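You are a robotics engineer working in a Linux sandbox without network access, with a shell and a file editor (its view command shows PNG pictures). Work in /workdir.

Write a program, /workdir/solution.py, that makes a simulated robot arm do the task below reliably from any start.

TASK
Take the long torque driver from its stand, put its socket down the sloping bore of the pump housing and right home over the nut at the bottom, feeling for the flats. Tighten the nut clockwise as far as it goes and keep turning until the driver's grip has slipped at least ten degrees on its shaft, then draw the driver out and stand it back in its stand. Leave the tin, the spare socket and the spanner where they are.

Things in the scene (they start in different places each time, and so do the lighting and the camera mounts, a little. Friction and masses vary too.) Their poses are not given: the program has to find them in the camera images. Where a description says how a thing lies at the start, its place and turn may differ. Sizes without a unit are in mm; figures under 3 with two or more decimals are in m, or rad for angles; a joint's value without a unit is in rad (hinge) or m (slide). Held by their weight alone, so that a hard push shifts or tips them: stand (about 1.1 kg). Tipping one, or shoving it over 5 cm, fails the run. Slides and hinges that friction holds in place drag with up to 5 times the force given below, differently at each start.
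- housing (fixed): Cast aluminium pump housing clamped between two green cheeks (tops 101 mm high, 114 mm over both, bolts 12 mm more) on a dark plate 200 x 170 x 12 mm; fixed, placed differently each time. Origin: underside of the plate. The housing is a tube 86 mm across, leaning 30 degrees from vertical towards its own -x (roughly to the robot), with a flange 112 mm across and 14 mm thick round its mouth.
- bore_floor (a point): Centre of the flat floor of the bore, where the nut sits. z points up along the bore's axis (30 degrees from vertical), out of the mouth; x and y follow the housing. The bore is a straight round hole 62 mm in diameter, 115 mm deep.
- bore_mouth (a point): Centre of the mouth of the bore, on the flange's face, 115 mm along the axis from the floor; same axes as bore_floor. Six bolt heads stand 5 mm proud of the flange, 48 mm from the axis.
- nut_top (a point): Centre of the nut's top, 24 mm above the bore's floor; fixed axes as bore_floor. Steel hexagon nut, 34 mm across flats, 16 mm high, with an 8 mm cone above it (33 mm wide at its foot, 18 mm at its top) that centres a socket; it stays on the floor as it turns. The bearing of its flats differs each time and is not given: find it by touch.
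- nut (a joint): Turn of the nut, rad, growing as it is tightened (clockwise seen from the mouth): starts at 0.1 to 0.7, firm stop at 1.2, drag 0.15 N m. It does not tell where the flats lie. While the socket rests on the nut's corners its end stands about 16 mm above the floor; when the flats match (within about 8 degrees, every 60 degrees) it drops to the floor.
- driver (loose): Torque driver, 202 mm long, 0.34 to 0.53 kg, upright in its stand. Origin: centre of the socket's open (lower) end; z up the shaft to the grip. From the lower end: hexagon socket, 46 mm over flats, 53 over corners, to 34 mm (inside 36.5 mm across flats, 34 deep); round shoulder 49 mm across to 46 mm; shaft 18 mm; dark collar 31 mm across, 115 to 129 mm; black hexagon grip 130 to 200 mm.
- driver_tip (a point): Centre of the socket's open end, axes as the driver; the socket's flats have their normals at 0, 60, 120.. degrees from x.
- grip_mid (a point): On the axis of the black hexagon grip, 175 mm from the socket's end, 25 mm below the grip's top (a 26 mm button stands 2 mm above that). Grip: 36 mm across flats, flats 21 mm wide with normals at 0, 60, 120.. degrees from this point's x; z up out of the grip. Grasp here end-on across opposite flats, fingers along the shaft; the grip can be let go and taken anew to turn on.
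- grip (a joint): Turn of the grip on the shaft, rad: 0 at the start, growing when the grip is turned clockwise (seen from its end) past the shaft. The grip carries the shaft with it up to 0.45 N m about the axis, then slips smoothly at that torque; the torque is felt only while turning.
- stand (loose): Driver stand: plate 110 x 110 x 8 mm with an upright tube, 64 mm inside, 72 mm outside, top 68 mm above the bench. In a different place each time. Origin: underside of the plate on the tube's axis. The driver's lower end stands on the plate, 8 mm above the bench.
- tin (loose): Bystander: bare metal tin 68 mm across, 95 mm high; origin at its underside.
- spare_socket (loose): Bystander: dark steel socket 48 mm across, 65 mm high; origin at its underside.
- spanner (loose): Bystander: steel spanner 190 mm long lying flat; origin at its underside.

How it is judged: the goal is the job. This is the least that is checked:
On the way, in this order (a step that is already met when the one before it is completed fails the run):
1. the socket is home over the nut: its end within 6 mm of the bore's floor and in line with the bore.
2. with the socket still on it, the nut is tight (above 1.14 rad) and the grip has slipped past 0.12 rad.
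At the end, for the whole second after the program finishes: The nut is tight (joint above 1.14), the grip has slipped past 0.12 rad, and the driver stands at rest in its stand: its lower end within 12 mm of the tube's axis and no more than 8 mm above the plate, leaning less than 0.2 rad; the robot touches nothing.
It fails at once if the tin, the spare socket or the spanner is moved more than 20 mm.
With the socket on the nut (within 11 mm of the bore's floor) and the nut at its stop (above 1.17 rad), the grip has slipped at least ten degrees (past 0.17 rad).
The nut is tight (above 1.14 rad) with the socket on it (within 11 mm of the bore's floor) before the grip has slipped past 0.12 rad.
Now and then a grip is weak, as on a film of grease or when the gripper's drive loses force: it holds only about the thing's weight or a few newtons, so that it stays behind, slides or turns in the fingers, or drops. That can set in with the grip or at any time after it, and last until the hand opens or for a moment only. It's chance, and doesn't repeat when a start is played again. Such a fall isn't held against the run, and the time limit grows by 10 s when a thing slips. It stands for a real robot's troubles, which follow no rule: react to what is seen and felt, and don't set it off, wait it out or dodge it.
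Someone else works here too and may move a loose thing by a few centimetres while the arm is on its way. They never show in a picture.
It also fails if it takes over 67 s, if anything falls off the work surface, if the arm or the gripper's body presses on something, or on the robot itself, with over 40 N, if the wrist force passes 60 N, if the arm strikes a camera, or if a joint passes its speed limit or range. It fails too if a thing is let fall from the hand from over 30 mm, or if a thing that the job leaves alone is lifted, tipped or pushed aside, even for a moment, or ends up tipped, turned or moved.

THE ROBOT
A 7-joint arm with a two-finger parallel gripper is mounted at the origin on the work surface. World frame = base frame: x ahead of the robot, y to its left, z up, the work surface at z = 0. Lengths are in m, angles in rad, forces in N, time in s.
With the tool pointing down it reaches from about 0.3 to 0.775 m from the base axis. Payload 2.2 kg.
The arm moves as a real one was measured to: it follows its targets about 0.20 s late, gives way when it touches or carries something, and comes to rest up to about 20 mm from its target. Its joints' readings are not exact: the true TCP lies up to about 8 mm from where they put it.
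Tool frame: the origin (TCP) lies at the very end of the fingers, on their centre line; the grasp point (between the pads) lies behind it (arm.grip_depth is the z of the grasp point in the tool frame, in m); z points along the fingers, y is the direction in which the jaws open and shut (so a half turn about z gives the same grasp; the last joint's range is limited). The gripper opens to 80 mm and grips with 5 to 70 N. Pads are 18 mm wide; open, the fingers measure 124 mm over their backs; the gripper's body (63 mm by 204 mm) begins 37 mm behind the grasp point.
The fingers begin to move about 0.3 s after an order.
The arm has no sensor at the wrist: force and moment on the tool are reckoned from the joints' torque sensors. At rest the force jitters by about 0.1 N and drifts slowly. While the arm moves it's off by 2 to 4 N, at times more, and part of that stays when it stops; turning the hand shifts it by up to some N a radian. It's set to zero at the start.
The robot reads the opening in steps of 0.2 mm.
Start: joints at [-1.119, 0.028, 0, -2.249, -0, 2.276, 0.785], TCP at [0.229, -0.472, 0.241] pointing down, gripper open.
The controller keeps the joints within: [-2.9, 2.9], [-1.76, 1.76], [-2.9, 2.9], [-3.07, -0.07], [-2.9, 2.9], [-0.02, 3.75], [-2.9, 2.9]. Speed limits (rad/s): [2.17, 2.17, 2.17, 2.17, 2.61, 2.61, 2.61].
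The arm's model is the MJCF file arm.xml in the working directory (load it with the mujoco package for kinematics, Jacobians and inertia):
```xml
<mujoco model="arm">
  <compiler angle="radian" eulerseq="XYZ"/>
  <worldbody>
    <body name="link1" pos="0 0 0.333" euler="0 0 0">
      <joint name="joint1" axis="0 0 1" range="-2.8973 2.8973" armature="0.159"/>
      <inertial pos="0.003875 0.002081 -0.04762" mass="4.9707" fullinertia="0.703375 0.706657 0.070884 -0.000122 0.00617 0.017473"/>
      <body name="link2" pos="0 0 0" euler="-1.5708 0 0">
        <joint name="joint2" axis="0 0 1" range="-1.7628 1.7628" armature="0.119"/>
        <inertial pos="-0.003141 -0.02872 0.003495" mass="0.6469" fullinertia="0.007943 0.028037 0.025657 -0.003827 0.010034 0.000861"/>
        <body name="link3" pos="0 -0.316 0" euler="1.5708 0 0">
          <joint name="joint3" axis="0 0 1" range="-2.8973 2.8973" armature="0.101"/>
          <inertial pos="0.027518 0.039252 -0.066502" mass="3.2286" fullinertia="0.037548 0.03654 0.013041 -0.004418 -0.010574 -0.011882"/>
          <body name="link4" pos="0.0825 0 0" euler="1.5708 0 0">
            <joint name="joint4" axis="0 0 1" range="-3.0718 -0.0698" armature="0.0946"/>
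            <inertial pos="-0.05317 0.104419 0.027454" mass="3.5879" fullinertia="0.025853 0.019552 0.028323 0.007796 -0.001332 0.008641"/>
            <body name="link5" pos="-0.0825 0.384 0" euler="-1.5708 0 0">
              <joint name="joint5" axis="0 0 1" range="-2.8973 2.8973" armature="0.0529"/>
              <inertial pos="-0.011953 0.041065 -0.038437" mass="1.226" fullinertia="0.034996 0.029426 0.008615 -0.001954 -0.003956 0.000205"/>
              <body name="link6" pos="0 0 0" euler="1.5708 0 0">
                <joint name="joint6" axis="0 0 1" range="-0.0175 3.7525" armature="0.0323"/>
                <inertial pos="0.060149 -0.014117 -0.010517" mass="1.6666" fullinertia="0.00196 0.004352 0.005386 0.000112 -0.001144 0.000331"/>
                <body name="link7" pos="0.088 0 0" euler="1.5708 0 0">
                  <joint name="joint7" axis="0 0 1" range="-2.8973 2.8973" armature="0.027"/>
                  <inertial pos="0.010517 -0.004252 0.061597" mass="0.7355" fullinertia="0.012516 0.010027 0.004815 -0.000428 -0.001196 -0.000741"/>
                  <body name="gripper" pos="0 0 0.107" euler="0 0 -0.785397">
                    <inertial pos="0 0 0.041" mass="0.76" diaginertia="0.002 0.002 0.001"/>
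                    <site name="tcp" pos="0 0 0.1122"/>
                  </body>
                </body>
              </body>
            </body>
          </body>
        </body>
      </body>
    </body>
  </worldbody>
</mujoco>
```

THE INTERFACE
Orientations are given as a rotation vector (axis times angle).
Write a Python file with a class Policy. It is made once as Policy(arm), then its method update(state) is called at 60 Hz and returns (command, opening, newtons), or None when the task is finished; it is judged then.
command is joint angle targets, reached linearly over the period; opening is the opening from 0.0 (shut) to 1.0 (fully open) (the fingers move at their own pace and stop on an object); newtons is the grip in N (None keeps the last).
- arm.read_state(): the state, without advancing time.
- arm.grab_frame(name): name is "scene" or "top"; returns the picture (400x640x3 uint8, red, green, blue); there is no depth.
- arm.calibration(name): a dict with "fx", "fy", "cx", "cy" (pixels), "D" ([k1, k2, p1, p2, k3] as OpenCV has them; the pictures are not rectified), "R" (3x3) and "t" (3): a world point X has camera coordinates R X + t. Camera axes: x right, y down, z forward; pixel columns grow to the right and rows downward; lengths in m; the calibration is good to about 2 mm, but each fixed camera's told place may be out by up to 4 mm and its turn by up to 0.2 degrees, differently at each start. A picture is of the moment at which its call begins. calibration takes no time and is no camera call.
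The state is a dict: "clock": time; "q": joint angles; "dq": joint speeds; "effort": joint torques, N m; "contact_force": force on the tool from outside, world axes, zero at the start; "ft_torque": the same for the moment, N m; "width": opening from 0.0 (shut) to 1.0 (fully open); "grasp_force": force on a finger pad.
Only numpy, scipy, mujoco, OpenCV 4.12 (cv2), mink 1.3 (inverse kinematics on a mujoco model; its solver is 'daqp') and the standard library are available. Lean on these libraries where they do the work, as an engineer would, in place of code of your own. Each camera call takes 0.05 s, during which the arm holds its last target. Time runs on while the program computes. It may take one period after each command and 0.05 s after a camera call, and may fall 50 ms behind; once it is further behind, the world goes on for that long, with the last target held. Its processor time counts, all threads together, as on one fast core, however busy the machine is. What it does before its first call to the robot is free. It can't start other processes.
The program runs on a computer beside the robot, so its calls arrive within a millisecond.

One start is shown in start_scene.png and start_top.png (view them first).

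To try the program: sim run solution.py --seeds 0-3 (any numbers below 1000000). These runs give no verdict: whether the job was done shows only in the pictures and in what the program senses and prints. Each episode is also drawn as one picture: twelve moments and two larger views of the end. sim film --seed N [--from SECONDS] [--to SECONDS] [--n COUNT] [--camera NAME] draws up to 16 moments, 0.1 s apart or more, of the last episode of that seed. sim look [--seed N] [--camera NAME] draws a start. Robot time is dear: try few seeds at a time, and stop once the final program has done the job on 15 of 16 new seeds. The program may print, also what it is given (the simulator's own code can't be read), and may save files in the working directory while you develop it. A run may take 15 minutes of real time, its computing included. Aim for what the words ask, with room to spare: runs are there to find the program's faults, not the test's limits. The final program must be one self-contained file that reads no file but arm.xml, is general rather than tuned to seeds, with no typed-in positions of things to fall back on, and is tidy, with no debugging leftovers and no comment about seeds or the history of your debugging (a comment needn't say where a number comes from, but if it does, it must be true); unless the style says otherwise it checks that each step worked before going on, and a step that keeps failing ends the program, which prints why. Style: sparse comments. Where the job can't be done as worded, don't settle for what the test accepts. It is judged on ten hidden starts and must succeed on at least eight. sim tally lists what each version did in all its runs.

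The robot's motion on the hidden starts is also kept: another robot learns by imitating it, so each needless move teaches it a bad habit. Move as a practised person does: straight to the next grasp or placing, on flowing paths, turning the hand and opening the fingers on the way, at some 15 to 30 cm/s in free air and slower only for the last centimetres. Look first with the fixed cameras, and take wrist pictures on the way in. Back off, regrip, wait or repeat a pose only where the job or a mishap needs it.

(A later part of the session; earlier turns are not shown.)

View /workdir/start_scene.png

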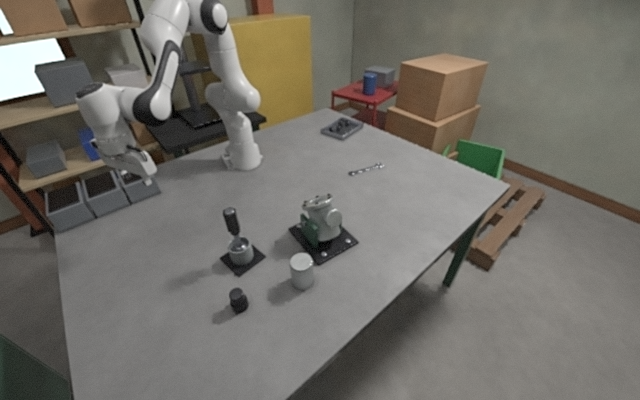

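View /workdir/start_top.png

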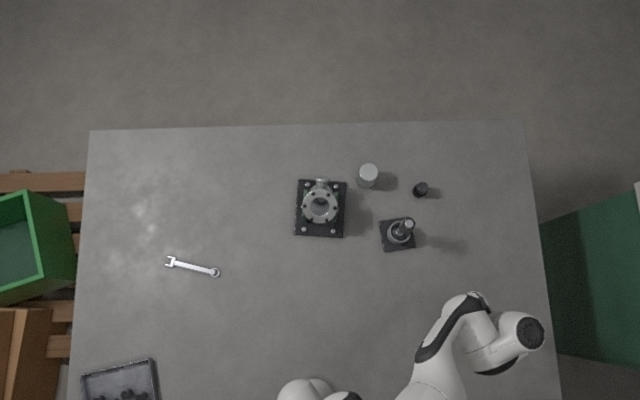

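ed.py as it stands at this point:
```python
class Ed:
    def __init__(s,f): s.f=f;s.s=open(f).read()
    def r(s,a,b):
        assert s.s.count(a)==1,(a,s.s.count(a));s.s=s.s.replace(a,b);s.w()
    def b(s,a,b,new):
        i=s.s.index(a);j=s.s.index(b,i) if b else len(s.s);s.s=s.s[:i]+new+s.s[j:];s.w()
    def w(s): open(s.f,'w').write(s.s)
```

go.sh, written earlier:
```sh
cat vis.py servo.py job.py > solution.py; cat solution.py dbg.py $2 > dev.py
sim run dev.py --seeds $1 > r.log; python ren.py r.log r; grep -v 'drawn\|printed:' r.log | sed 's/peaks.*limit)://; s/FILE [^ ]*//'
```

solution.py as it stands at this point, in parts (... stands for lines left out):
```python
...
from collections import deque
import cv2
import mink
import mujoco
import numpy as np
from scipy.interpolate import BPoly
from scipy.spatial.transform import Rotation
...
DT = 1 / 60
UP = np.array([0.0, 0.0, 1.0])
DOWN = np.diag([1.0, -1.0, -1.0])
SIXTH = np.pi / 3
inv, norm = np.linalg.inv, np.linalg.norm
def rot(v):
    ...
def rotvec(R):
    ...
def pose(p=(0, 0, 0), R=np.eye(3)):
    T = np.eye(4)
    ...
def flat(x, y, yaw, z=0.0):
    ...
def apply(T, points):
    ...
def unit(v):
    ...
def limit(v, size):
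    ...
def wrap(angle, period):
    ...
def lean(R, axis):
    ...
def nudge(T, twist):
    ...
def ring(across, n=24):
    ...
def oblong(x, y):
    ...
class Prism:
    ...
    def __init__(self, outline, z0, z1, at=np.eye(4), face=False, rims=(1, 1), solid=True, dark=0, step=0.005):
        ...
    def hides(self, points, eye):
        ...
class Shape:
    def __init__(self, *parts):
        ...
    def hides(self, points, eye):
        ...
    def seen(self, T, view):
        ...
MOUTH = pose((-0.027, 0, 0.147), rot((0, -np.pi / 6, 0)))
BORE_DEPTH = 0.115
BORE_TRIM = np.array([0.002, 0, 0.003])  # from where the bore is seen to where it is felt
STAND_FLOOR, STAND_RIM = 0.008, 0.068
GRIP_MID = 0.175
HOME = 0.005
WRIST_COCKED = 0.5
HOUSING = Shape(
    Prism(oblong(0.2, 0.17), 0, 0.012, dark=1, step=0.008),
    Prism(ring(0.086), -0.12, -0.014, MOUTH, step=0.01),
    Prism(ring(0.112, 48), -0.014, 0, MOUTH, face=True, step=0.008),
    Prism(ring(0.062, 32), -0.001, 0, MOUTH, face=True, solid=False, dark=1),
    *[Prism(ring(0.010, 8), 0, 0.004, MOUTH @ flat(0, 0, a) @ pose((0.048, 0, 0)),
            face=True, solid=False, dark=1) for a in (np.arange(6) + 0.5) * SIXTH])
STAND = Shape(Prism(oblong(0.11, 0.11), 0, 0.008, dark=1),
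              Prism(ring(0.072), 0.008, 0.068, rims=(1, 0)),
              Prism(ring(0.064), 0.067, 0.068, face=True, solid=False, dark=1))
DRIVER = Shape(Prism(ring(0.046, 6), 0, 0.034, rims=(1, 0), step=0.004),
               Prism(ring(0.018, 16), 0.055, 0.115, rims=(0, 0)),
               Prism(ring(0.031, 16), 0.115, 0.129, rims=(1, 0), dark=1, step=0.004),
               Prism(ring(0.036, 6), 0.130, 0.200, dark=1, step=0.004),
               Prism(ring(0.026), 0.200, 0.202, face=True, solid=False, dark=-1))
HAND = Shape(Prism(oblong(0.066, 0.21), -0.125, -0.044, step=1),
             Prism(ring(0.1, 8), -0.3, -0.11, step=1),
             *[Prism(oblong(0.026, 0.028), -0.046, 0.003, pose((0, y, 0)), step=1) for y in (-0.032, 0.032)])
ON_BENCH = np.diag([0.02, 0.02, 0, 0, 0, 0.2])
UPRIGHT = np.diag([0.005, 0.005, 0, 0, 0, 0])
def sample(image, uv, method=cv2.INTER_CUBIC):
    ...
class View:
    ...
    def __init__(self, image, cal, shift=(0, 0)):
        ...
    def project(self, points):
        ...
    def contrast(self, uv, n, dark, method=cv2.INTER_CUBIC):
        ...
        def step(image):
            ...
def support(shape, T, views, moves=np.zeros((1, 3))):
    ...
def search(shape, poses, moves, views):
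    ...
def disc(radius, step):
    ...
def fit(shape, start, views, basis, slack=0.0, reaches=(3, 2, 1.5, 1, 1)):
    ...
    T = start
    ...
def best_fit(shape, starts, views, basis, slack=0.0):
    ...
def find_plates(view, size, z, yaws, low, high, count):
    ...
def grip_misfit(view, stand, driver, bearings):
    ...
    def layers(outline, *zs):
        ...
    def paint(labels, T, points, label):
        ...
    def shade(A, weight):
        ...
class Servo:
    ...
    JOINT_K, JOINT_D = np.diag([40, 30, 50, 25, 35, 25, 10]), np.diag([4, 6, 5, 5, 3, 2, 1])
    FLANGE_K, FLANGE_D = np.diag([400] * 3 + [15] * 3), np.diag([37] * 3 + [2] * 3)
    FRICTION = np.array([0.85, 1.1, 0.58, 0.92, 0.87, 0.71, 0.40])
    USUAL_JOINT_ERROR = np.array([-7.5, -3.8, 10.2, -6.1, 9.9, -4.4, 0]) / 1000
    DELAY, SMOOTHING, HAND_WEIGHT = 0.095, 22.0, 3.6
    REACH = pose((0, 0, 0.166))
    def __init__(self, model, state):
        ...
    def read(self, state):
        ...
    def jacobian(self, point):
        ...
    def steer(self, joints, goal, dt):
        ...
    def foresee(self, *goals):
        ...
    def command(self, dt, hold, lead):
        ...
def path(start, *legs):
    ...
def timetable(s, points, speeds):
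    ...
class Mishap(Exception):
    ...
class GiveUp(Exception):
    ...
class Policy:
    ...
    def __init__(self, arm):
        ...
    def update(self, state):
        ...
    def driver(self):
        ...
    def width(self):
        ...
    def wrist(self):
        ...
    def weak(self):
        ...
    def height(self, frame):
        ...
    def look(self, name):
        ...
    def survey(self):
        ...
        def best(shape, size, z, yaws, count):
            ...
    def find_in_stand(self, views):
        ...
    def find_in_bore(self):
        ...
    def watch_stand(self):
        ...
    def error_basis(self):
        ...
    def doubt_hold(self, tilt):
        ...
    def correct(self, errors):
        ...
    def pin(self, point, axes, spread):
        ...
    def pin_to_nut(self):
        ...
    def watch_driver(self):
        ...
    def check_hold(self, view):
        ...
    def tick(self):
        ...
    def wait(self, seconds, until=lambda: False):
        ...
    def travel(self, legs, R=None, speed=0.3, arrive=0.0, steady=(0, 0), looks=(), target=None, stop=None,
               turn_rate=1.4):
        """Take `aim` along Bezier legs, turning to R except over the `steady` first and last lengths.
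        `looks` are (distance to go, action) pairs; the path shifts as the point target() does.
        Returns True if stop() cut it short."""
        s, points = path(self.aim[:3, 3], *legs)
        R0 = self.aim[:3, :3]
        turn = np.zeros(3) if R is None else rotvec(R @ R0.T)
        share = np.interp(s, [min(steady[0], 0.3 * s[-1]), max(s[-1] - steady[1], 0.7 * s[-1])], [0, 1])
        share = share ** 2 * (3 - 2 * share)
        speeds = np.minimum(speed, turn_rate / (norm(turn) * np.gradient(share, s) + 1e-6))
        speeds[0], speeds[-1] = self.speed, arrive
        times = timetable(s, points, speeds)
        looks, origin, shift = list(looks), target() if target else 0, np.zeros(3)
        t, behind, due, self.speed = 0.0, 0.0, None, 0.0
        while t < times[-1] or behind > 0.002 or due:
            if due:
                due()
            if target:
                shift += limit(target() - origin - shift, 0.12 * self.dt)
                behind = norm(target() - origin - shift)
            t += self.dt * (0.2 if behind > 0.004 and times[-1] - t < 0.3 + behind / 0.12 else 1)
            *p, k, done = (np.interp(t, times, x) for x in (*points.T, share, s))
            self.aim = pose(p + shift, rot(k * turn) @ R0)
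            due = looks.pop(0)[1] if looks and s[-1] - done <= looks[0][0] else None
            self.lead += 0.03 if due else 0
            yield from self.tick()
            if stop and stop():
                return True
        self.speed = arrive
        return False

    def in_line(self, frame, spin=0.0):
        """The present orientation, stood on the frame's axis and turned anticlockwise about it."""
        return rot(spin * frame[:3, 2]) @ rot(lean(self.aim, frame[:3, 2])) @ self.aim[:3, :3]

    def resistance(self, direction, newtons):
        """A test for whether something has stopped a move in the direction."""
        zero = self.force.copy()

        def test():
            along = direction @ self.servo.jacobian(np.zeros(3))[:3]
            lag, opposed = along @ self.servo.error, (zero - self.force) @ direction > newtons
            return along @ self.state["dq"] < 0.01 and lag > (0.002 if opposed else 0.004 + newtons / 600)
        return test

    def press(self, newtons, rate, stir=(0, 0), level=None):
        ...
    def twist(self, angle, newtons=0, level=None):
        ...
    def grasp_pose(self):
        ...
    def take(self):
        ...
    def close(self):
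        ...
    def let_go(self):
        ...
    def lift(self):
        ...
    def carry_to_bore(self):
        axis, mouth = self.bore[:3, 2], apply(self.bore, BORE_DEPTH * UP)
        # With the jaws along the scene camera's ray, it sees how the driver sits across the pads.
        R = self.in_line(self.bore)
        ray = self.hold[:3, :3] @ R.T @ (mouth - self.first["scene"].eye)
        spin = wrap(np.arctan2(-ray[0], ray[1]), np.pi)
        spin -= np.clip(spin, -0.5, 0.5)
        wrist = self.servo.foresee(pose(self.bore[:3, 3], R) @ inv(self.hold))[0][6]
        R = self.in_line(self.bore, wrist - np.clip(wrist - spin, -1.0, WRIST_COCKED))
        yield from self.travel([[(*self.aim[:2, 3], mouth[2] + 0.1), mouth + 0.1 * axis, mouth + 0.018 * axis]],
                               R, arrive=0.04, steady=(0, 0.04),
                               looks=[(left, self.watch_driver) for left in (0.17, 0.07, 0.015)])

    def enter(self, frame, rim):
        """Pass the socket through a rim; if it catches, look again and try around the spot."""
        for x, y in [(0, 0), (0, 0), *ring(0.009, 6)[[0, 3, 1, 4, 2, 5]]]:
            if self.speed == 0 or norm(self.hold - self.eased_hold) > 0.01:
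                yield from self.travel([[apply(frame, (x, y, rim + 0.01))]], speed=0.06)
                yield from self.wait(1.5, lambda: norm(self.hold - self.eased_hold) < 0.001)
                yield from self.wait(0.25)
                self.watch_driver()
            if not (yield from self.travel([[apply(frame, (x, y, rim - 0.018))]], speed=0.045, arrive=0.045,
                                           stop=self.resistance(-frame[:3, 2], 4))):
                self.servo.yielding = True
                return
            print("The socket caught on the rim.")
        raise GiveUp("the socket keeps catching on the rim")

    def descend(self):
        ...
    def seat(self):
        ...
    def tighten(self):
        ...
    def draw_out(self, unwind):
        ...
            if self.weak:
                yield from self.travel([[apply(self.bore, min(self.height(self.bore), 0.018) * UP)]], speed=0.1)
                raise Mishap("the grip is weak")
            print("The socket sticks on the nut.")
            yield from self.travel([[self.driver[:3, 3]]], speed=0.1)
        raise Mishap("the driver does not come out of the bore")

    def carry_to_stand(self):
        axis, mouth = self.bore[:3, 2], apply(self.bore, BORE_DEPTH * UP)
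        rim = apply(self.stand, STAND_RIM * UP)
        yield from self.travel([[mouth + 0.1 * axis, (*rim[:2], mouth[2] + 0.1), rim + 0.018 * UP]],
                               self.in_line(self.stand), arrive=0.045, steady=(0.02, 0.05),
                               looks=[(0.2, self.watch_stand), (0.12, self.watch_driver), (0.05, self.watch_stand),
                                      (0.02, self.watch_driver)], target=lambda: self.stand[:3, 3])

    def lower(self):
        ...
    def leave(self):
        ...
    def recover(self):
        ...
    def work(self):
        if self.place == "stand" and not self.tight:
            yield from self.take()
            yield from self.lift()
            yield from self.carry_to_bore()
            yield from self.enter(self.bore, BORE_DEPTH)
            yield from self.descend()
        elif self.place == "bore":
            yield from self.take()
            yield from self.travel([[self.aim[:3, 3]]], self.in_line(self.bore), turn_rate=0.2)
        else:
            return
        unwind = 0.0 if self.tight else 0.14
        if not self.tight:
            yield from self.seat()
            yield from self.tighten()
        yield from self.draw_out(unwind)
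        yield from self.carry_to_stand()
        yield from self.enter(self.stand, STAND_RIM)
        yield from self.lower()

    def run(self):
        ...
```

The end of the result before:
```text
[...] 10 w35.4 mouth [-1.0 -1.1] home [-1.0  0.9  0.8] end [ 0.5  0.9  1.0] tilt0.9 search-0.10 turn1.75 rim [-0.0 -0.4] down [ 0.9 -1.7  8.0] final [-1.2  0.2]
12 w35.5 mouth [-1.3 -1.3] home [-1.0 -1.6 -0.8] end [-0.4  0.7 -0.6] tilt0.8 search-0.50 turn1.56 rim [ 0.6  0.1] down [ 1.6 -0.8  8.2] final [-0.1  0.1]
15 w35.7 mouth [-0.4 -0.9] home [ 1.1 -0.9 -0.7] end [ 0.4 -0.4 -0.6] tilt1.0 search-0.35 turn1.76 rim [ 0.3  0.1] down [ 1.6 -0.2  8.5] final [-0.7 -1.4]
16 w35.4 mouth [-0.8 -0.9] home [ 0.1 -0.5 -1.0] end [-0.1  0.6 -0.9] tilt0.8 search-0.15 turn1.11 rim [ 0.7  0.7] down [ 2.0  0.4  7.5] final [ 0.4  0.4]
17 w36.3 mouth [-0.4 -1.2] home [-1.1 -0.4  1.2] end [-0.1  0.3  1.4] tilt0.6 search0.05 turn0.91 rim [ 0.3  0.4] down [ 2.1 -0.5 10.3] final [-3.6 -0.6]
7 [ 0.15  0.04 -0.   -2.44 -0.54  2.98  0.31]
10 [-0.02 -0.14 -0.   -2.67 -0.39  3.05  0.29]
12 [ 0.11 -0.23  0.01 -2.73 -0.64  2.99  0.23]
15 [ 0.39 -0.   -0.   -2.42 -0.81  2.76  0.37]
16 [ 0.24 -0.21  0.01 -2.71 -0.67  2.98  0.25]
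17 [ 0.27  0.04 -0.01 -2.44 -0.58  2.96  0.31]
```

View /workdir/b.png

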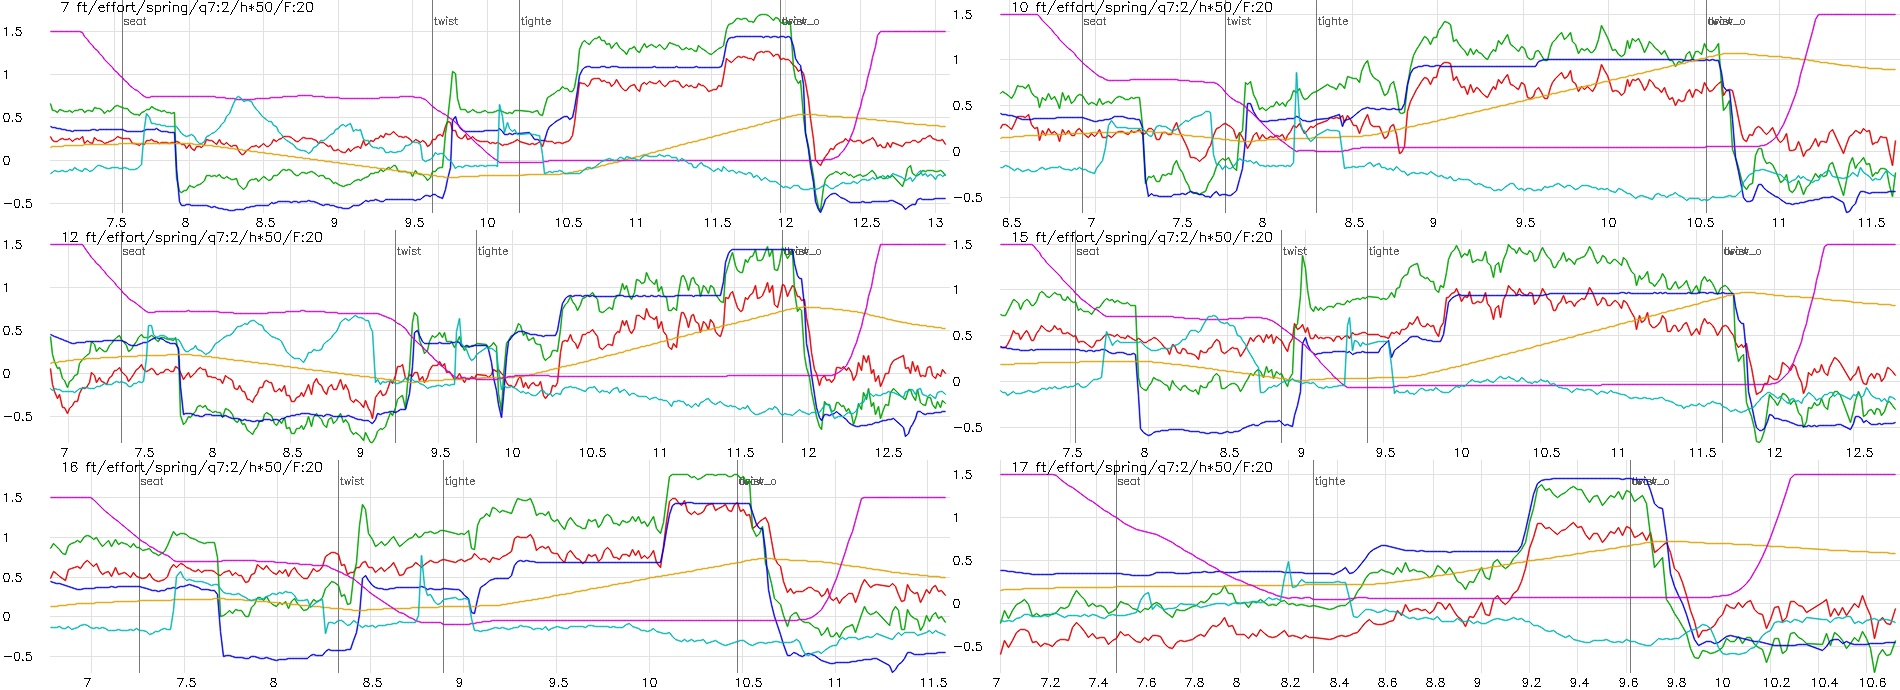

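```bash
cd /workdir; python - <<'E'
from ed import Ed
e=Ed('job.py')
e.r('play, longest, slip = 0.3, 1.15, 0.3','longest, slip, first_width = 1.15, 0.3, self.width')
e.r('''            angle = self.wrist - start
''','''            angle = self.wrist - start
            play = 0.3 + 100 * (first_width - self.held_width)  # a grip held off its flats rolls onto them
''')
e.r('drag = np.median(torques[-14:-9])','drag = max(np.median(torques[-14:-9]), np.percentile(torques[:-9], 80))')
E
cat > inj.py <<'E'
_u=Policy.update
def upd(s,st):
    t0=next((t for t,n in s.marks if n==STAGE),1e9)+AFTER;s.on=t0<st['clock']<t0+FOR and not getattr(s,'over',0)
    if s.on and KIND=='move':
        s.over=1;M=s.stand@flat(.025,-.02,.2)@inv(s.stand);s.stand,s.resting=M@s.stand,M@s.resting;s.blind=1
    if s.on and s.opening>0:s.over=1
    if KIND=='grease' and t0<st['clock']<t0+FOR+.4 and s.holding and st['width']>.43:st=dict(st,grasp_force=70,width=s.held_width/.08)
    return _u(s,st)
def fault(s,r):
    if not s.on or s.opening>0 or KIND=='move':return r
    return (r[0],0,5.) if KIND=='drive' else (r[0],.49,70)
_ws=Policy.watch_stand
def ws(s):
    if getattr(s,'blind',0):s.blind=0
    else:_ws(s)
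Policy.update,Policy.fault,Policy.watch_stand=upd,fault,ws
E
cat > inj.sh <<'E'
echo "== $*"; (echo "KIND,STAGE,AFTER,FOR='$2','$3',$4,$5"; cat inj.py) > i.py; sh go.sh $1 i.py | grep -v '1 run' | tail -16
E
sh inj.sh 20 drive close 0.2 99; sh inj.sh 21 grease lift 0 0.8; sh inj.sh 22 drive tighten 0.3 99; sh inj.sh 23 grease draw_out 0 1; sh inj.sh 24 grease descend 0 .7; sh inj.sh 25 move take 0 9; sh inj.sh 26 move draw_out 0 9;  sh inj.sh 27 drive carry_to_bore 0.2 99
```

```text
== 20 drive close 0.2 99
seed 20: ran (21.01 s, 0.28 s of it while the program computed)
   {'wrist_N': 12.36, 'joint_speed': 0.4}
    Mishap at 3.1 s: the grip is weak.
    Done: the nut is tight and the driver is back in its stand.
     take@0.0 close@2.2 recover@3.1 take@4.0 close@4.4 lift@5.2 carry_to_bore@5.7 enter@7.6 descend@8.4 seat@9.4 twist@10.4 tighten@11.1 draw_out@13.4 twist@13.4 carry_to_stand@14.5 enter@16.4 lower@17.2 leave@18.2
    stand moved [0.6 0.1] min grip 70
== 21 grease lift 0 0.8
seed 21: ran (23.07 s, 0.28 s of it while the program computed)
   {'wrist_N': 12.6, 'joint_speed': 0.66}
    Mishap at 4.6 s: the driver slid out of the fingers.
    Done: the nut is tight and the driver is back in its stand.
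     take@0.0 close@2.8 lift@3.4 carry_to_bore@3.9 recover@4.6 take@5.8 close@7.7 lift@8.2 carry_to_bore@8.8 enter@10.4 descend@11.2 seat@12.3 twist@13.1 tighten@13.7 draw_out@15.7 twist@15.7 carry_to_stand@16.8 enter@18.5 lower@19.3 leave@20.2
    stand moved [ 1.1 -2.1] min grip 0
== 22 drive tighten 0.3 99
seed 22: ran (21.17 s, 0.25 s of it while the program computed)
   {'wrist_N': 11.66, 'joint_speed': 0.59}
    Mishap at 9.0 s: the grip is weak.
    Done: the nut is tight and the driver is back in its stand.
     take@0.0 close@2.8 lift@3.4 carry_to_bore@3.9 enter@5.3 descend@6.1 seat@7.1 twist@8.0 tighten@8.7 recover@9.0 take@9.9 close@10.5 seat@11.6 tighten@11.7 draw_out@14.0 twist@14.0 carry_to_stand@15.1 enter@16.6 lower@17.4 leave@18.4
    stand moved [ 1.5 -0.2] min grip 70
== 23 grease draw_out 0 1
seed 23: ran (22.8 s, 0.27 s of it while the program computed)
   {'wrist_N': 11.32, 'joint_speed': 0.53}
    Mishap at 12.1 s: the driver slid out of the fingers.
    Done: the nut is tight and the driver is back in its stand.
     take@0.0 close@2.5 lift@3.1 carry_to_bore@3.6 enter@5.4 descend@6.2 seat@7.2 twist@8.1 tighten@8.7 draw_out@10.6 twist@10.6 carry_to_stand@11.7 recover@12.1 take@13.3 close@14.8 draw_out@15.5 twist@15.5 carry_to_stand@16.5 enter@18.2 lower@19.0 leave@20.0
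    stand moved [ 0.9 -0.6] min grip 0
== 24 grease descend 0 .7
seed 24: ran (28.15 s, 0.28 s of it while the program computed)
   {'wrist_N': 14.82, 'joint_speed': 0.64}
    Mishap at 7.3 s: the driver slid out of the fingers.
    Mishap at 14.3 s: the grip is weak.
    Done: the nut is tight and the driver is back in its stand.
     take@0.0 close@2.6 lift@3.2 carry_to_bore@3.7 enter@5.3 descend@6.2 seat@7.2 recover@7.3 take@8.5 close@10.1 seat@11.9 twist@13.7 tighten@14.2 recover@14.3 take@15.2 close@17.2 seat@18.5 tighten@18.8 draw_out@20.8 twist@20.8 carry_to_stand@21.9 enter@23.6 lower@24.4 leave@25.4
    stand moved [-0.9 -1.1] min grip 0
== 25 move take 0 9
seed 25: ran (19.18 s, 0.32 s of it while the program computed)
   {'wrist_N': 15.33, 'joint_speed': 0.44}
    Done: the nut is tight and the driver is back in its stand.
     take@0.0 close@2.6 lift@3.1 carry_to_bore@3.6 enter@5.3 descend@6.1 seat@7.2 twist@9.5 tighten@10.1 draw_out@11.7 twist@11.7 carry_to_stand@12.9 enter@14.6 lower@15.4 leave@16.4
    stand moved [ 1.9 -1.7] min grip 51
== 26 move draw_out 0 9
seed 26: ran (18.27 s, 0.25 s of it while the program computed)
   {'wrist_N': 9.36, 'joint_speed': 0.5}
    Done: the nut is tight and the driver is back in its stand.
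     take@0.0 close@2.6 lift@3.2 carry_to_bore@3.7 enter@5.2 descend@6.0 seat@7.1 twist@7.9 tighten@8.5 draw_out@10.7 twist@10.7 carry_to_stand@11.8 enter@13.7 lower@14.5 leave@15.4
    stand moved [ 1.8 -0. ] min grip 69
== 27 drive carry_to_bore 0.2 99
seed 27: ran (17.8 s, 0.22 s of it while the program computed)
   {'wrist_N': 6.28, 'joint_speed': 0.69}
    The socket caught on the rim.
    The socket caught on the rim.
    The socket caught on the rim.
    The socket caught on the rim.
    The socket caught on the rim.
    The socket caught on the rim.
    The socket caught on the rim.
    The socket caught on the rim.
    Giving up: the socket keeps catching on the rim.
     take@0.0 close@2.7 lift@3.3 carry_to_bore@3.8 enter@5.3
    stand moved [ 1.6 -0.3] min grip 5
```

```bash
cd /workdir; python - <<'E'
from ed import Ed
e=Ed('job.py')
e.r('''for left in (0.17, 0.07, 0.015)])
''','''for left in (0.17, 0.07, 0.015)],
                               stop=lambda: self.weak)
        if self.weak or not (yield from self.enter(self.bore, BORE_DEPTH, lambda: self.weak)):
            why = "the grip is weak" if self.weak else "the socket keeps catching on the bore's rim"
            yield from self.put_back()
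            raise Mishap(why)
''')
e.r('def enter(self, frame, rim):','def enter(self, frame, rim, hopeless=lambda: False):')
e.r('''                return
            print("The socket caught on the rim.")
        raise GiveUp("the socket keeps catching on the rim")
''','''                return True
            print("The socket caught on the rim.")
            if hopeless():
                break
        return False
''')
e.b('    def carry_to_stand','    def lower','''    def put_back(self):
        p, axis = self.aim[:3, 3], self.aim[:3, 2]
        rim = apply(self.stand, STAND_RIM * UP)
        far = min(1.0, norm((rim - p)[:2]) / 0.2)
        over = rim + (0.018 + 0.16 * far) * UP
        yield from self.travel([[p + 0.085 * far ** 2 * axis, over, rim + 0.018 * UP]],
                               self.in_line(self.stand), arrive=0.045, steady=(0.02, 0.05),
                               looks=[(0.2, self.watch_stand), (0.12, self.watch_driver), (0.05, self.watch_stand),
                                      (0.02, self.watch_driver)], target=lambda: self.stand[:3, 3])
        if not (yield from self.enter(self.stand, STAND_RIM)):
            raise GiveUp("the socket keeps catching on the stand's rim")
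        yield from self.lower()

''')
e.r('            yield from self.enter(self.bore, BORE_DEPTH)\n','')
e.r('''        yield from self.carry_to_stand()
        yield from self.enter(self.stand, STAND_RIM)
        yield from self.lower()
''','        yield from self.put_back()\n')
e.b('        # With the jaws along','        wrist = self.servo.foresee','''        R, spin = self.in_line(self.bore), self.spin_to_show(self.bore)
''')
e.r('    def resistance(','''    def spin_to_show(self, frame):
        """Least spin that leaves the jaws roughly along the scene camera's ray, so that it can see
        how the driver sits across the pads."""
        ray = self.hold[:3, :3] @ self.in_line(frame).T @ (frame[:3, 3] - self.first["scene"].eye)
        spin = wrap(np.arctan2(-ray[0], ray[1]), np.pi)
        return np.clip(spin, -0.5, 0.5) - spin

    def resistance(''')
e.r('''        over = rim + (0.018 + 0.16 * far) * UP
''','''        over = rim + (0.018 + 0.16 * far) * UP
        R = self.in_line(self.stand)
        wrist = self.servo.foresee(pose(rim, R) @ inv(self.hold))[0][6]
        spin = self.spin_to_show(self.stand) if self.weak else 0.0
        R = self.in_line(self.stand, wrist - np.clip(wrist - spin, -2.4, 2.4))
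''')
e.r('self.in_line(self.stand), arrive=0.045','R, arrive=0.045')
E
cat vis.py servo.py job.py > solution.py; python - <<'E'
from solution import *
class V: eye=np.array([1.13,-.48,.74])
p=Policy.__new__(Policy);p.hold=pose((0,0,.166),DOWN@rot(UP*SIXTH/2));p.first={'scene':V};F=flat(.5,-.2,0)
for y in(0,.7,1.4,2.1):
    p.aim=flat(.5,-.2,y);s=p.spin_to_show(F);print(round(s,2),[np.degrees(np.arccos(abs((p.in_line(F,x)@p.hold[:3,:3].T)[:2,1]@unit((F[:3,3]-V.eye)[:2])))).round() for x in(0,s)])
E
sh inj.sh 27 drive carry_to_bore 1.0 99;  sh inj.sh 31 drive put_back 0.0 99; sh inj.sh 28,29 grease carry_to_bore 0.1 .5; sh inj.sh 30,32 grease put_back 0.5 .5; for s in 28 29 30 32; do sim film --seed $s --n 4 --from $([ $s -lt 30 ] && echo 4 || echo 12); done
```

```text
-0.97 [np.float64(84.0), np.float64(29.0)]
0.48 [np.float64(56.0), np.float64(29.0)]
0.0 [np.float64(16.0), np.float64(16.0)]
0.0 [np.float64(24.0), np.float64(24.0)]
== 27 drive carry_to_bore 1.0 99
seed 27: ran (25.99 s, 0.28 s of it while the program computed)
   {'wrist_N': 12.18, 'joint_speed': 0.54}
    Mishap at 8.2 s: the grip is weak.
    Done: the nut is tight and the driver is back in its stand.
     take@0.0 close@2.7 lift@3.3 carry_to_bore@3.8 put_back@4.8 enter@6.4 lower@7.2 recover@8.2 take@9.1 close@10.3 lift@11.1 carry_to_bore@11.6 enter@13.2 descend@14.0 seat@15.0 twist@16.6 tighten@17.1 draw_out@18.5 twist@18.5 put_back@19.6 enter@21.2 lower@22.1 leave@23.2
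    stand moved [ 1.6 -0.4] min grip 5
== 31 drive put_back 0.0 99
seed 31: ran (24.26 s, 0.28 s of it while the program computed)
   {'wrist_N': 14.21, 'joint_speed': 0.46}
    The socket caught on the rim.
    The socket caught on the rim.
    The socket caught on the rim.
    Done: the nut is tight and the driver is back in its stand.
     take@0.0 close@2.9 lift@3.4 carry_to_bore@3.9 enter@5.7 descend@6.5 seat@7.5 twist@10.2 tighten@10.8 draw_out@12.9 twist@12.9 put_back@14.0 enter@15.8 lower@20.3 leave@21.4
    stand moved [-0.4 -0.1] min grip 5
== 28,29 grease carry_to_bore 0.1 .5
seed 28: ran (7.22 s, 0.23 s of it while the program computed)
   {'wrist_N': 5.32, 'joint_speed': 0.44}
    Mishap at 4.5 s: the driver slid out of the fingers.
    Giving up: the driver is neither in the bore nor in its stand.
     take@0.0 close@2.4 lift@3.0 carry_to_bore@3.5 put_back@4.5 recover@4.5
    stand moved [ 0.5 -0.9] min grip 0
seed 29: ran (7.47 s, 0.21 s of it while the program computed)
   {'wrist_N': 5.82, 'joint_speed': 0.47}
    Mishap at 4.8 s: the driver slid out of the fingers.
    Giving up: the driver is neither in the bore nor in its stand.
     take@0.0 close@2.7 lift@3.3 carry_to_bore@3.8 put_back@4.8 recover@4.8
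    stand moved [-0.  -0.7] min grip 0
2 run
== 30,32 grease put_back 0.5 .5
seed 30: ran (16.52 s, 0.27 s of it while the program computed)
   {'wrist_N': 9.49, 'joint_speed': 0.48}
    Mishap at 13.8 s: the driver slid out of the fingers.
    Giving up: the driver is neither in the bore nor in its stand.
     take@0.0 close@2.7 lift@3.3 carry_to_bore@3.8 enter@5.3 descend@6.1 seat@7.2 twist@8.7 tighten@9.3 draw_out@11.2 twist@11.2 put_back@12.3 recover@13.8
    stand moved [ 1.3 -0.1] min grip 0
seed 32: ran (16.46 s, 0.28 s of it while the program computed)
   {'wrist_N': 15.79, 'joint_speed': 0.49}
    Mishap at 13.7 s: the driver slid out of the fingers.
    Giving up: the driver is neither in the bore nor in its stand.
     take@0.0 close@2.9 lift@3.4 carry_to_bore@3.9 enter@5.5 descend@6.3 seat@7.4 twist@9.1 tighten@9.7 draw_out@11.2 twist@11.2 put_back@12.3 recover@13.7
    stand moved [ 0.1 -1. ] min grip 0
2 run
picture: /workdir/pics/part_0_28.png
picture: /workdir/pics/part_1_29.png
picture: /workdir/pics/part_2_30.png
picture: /workdir/pics/part_3_32.png
```

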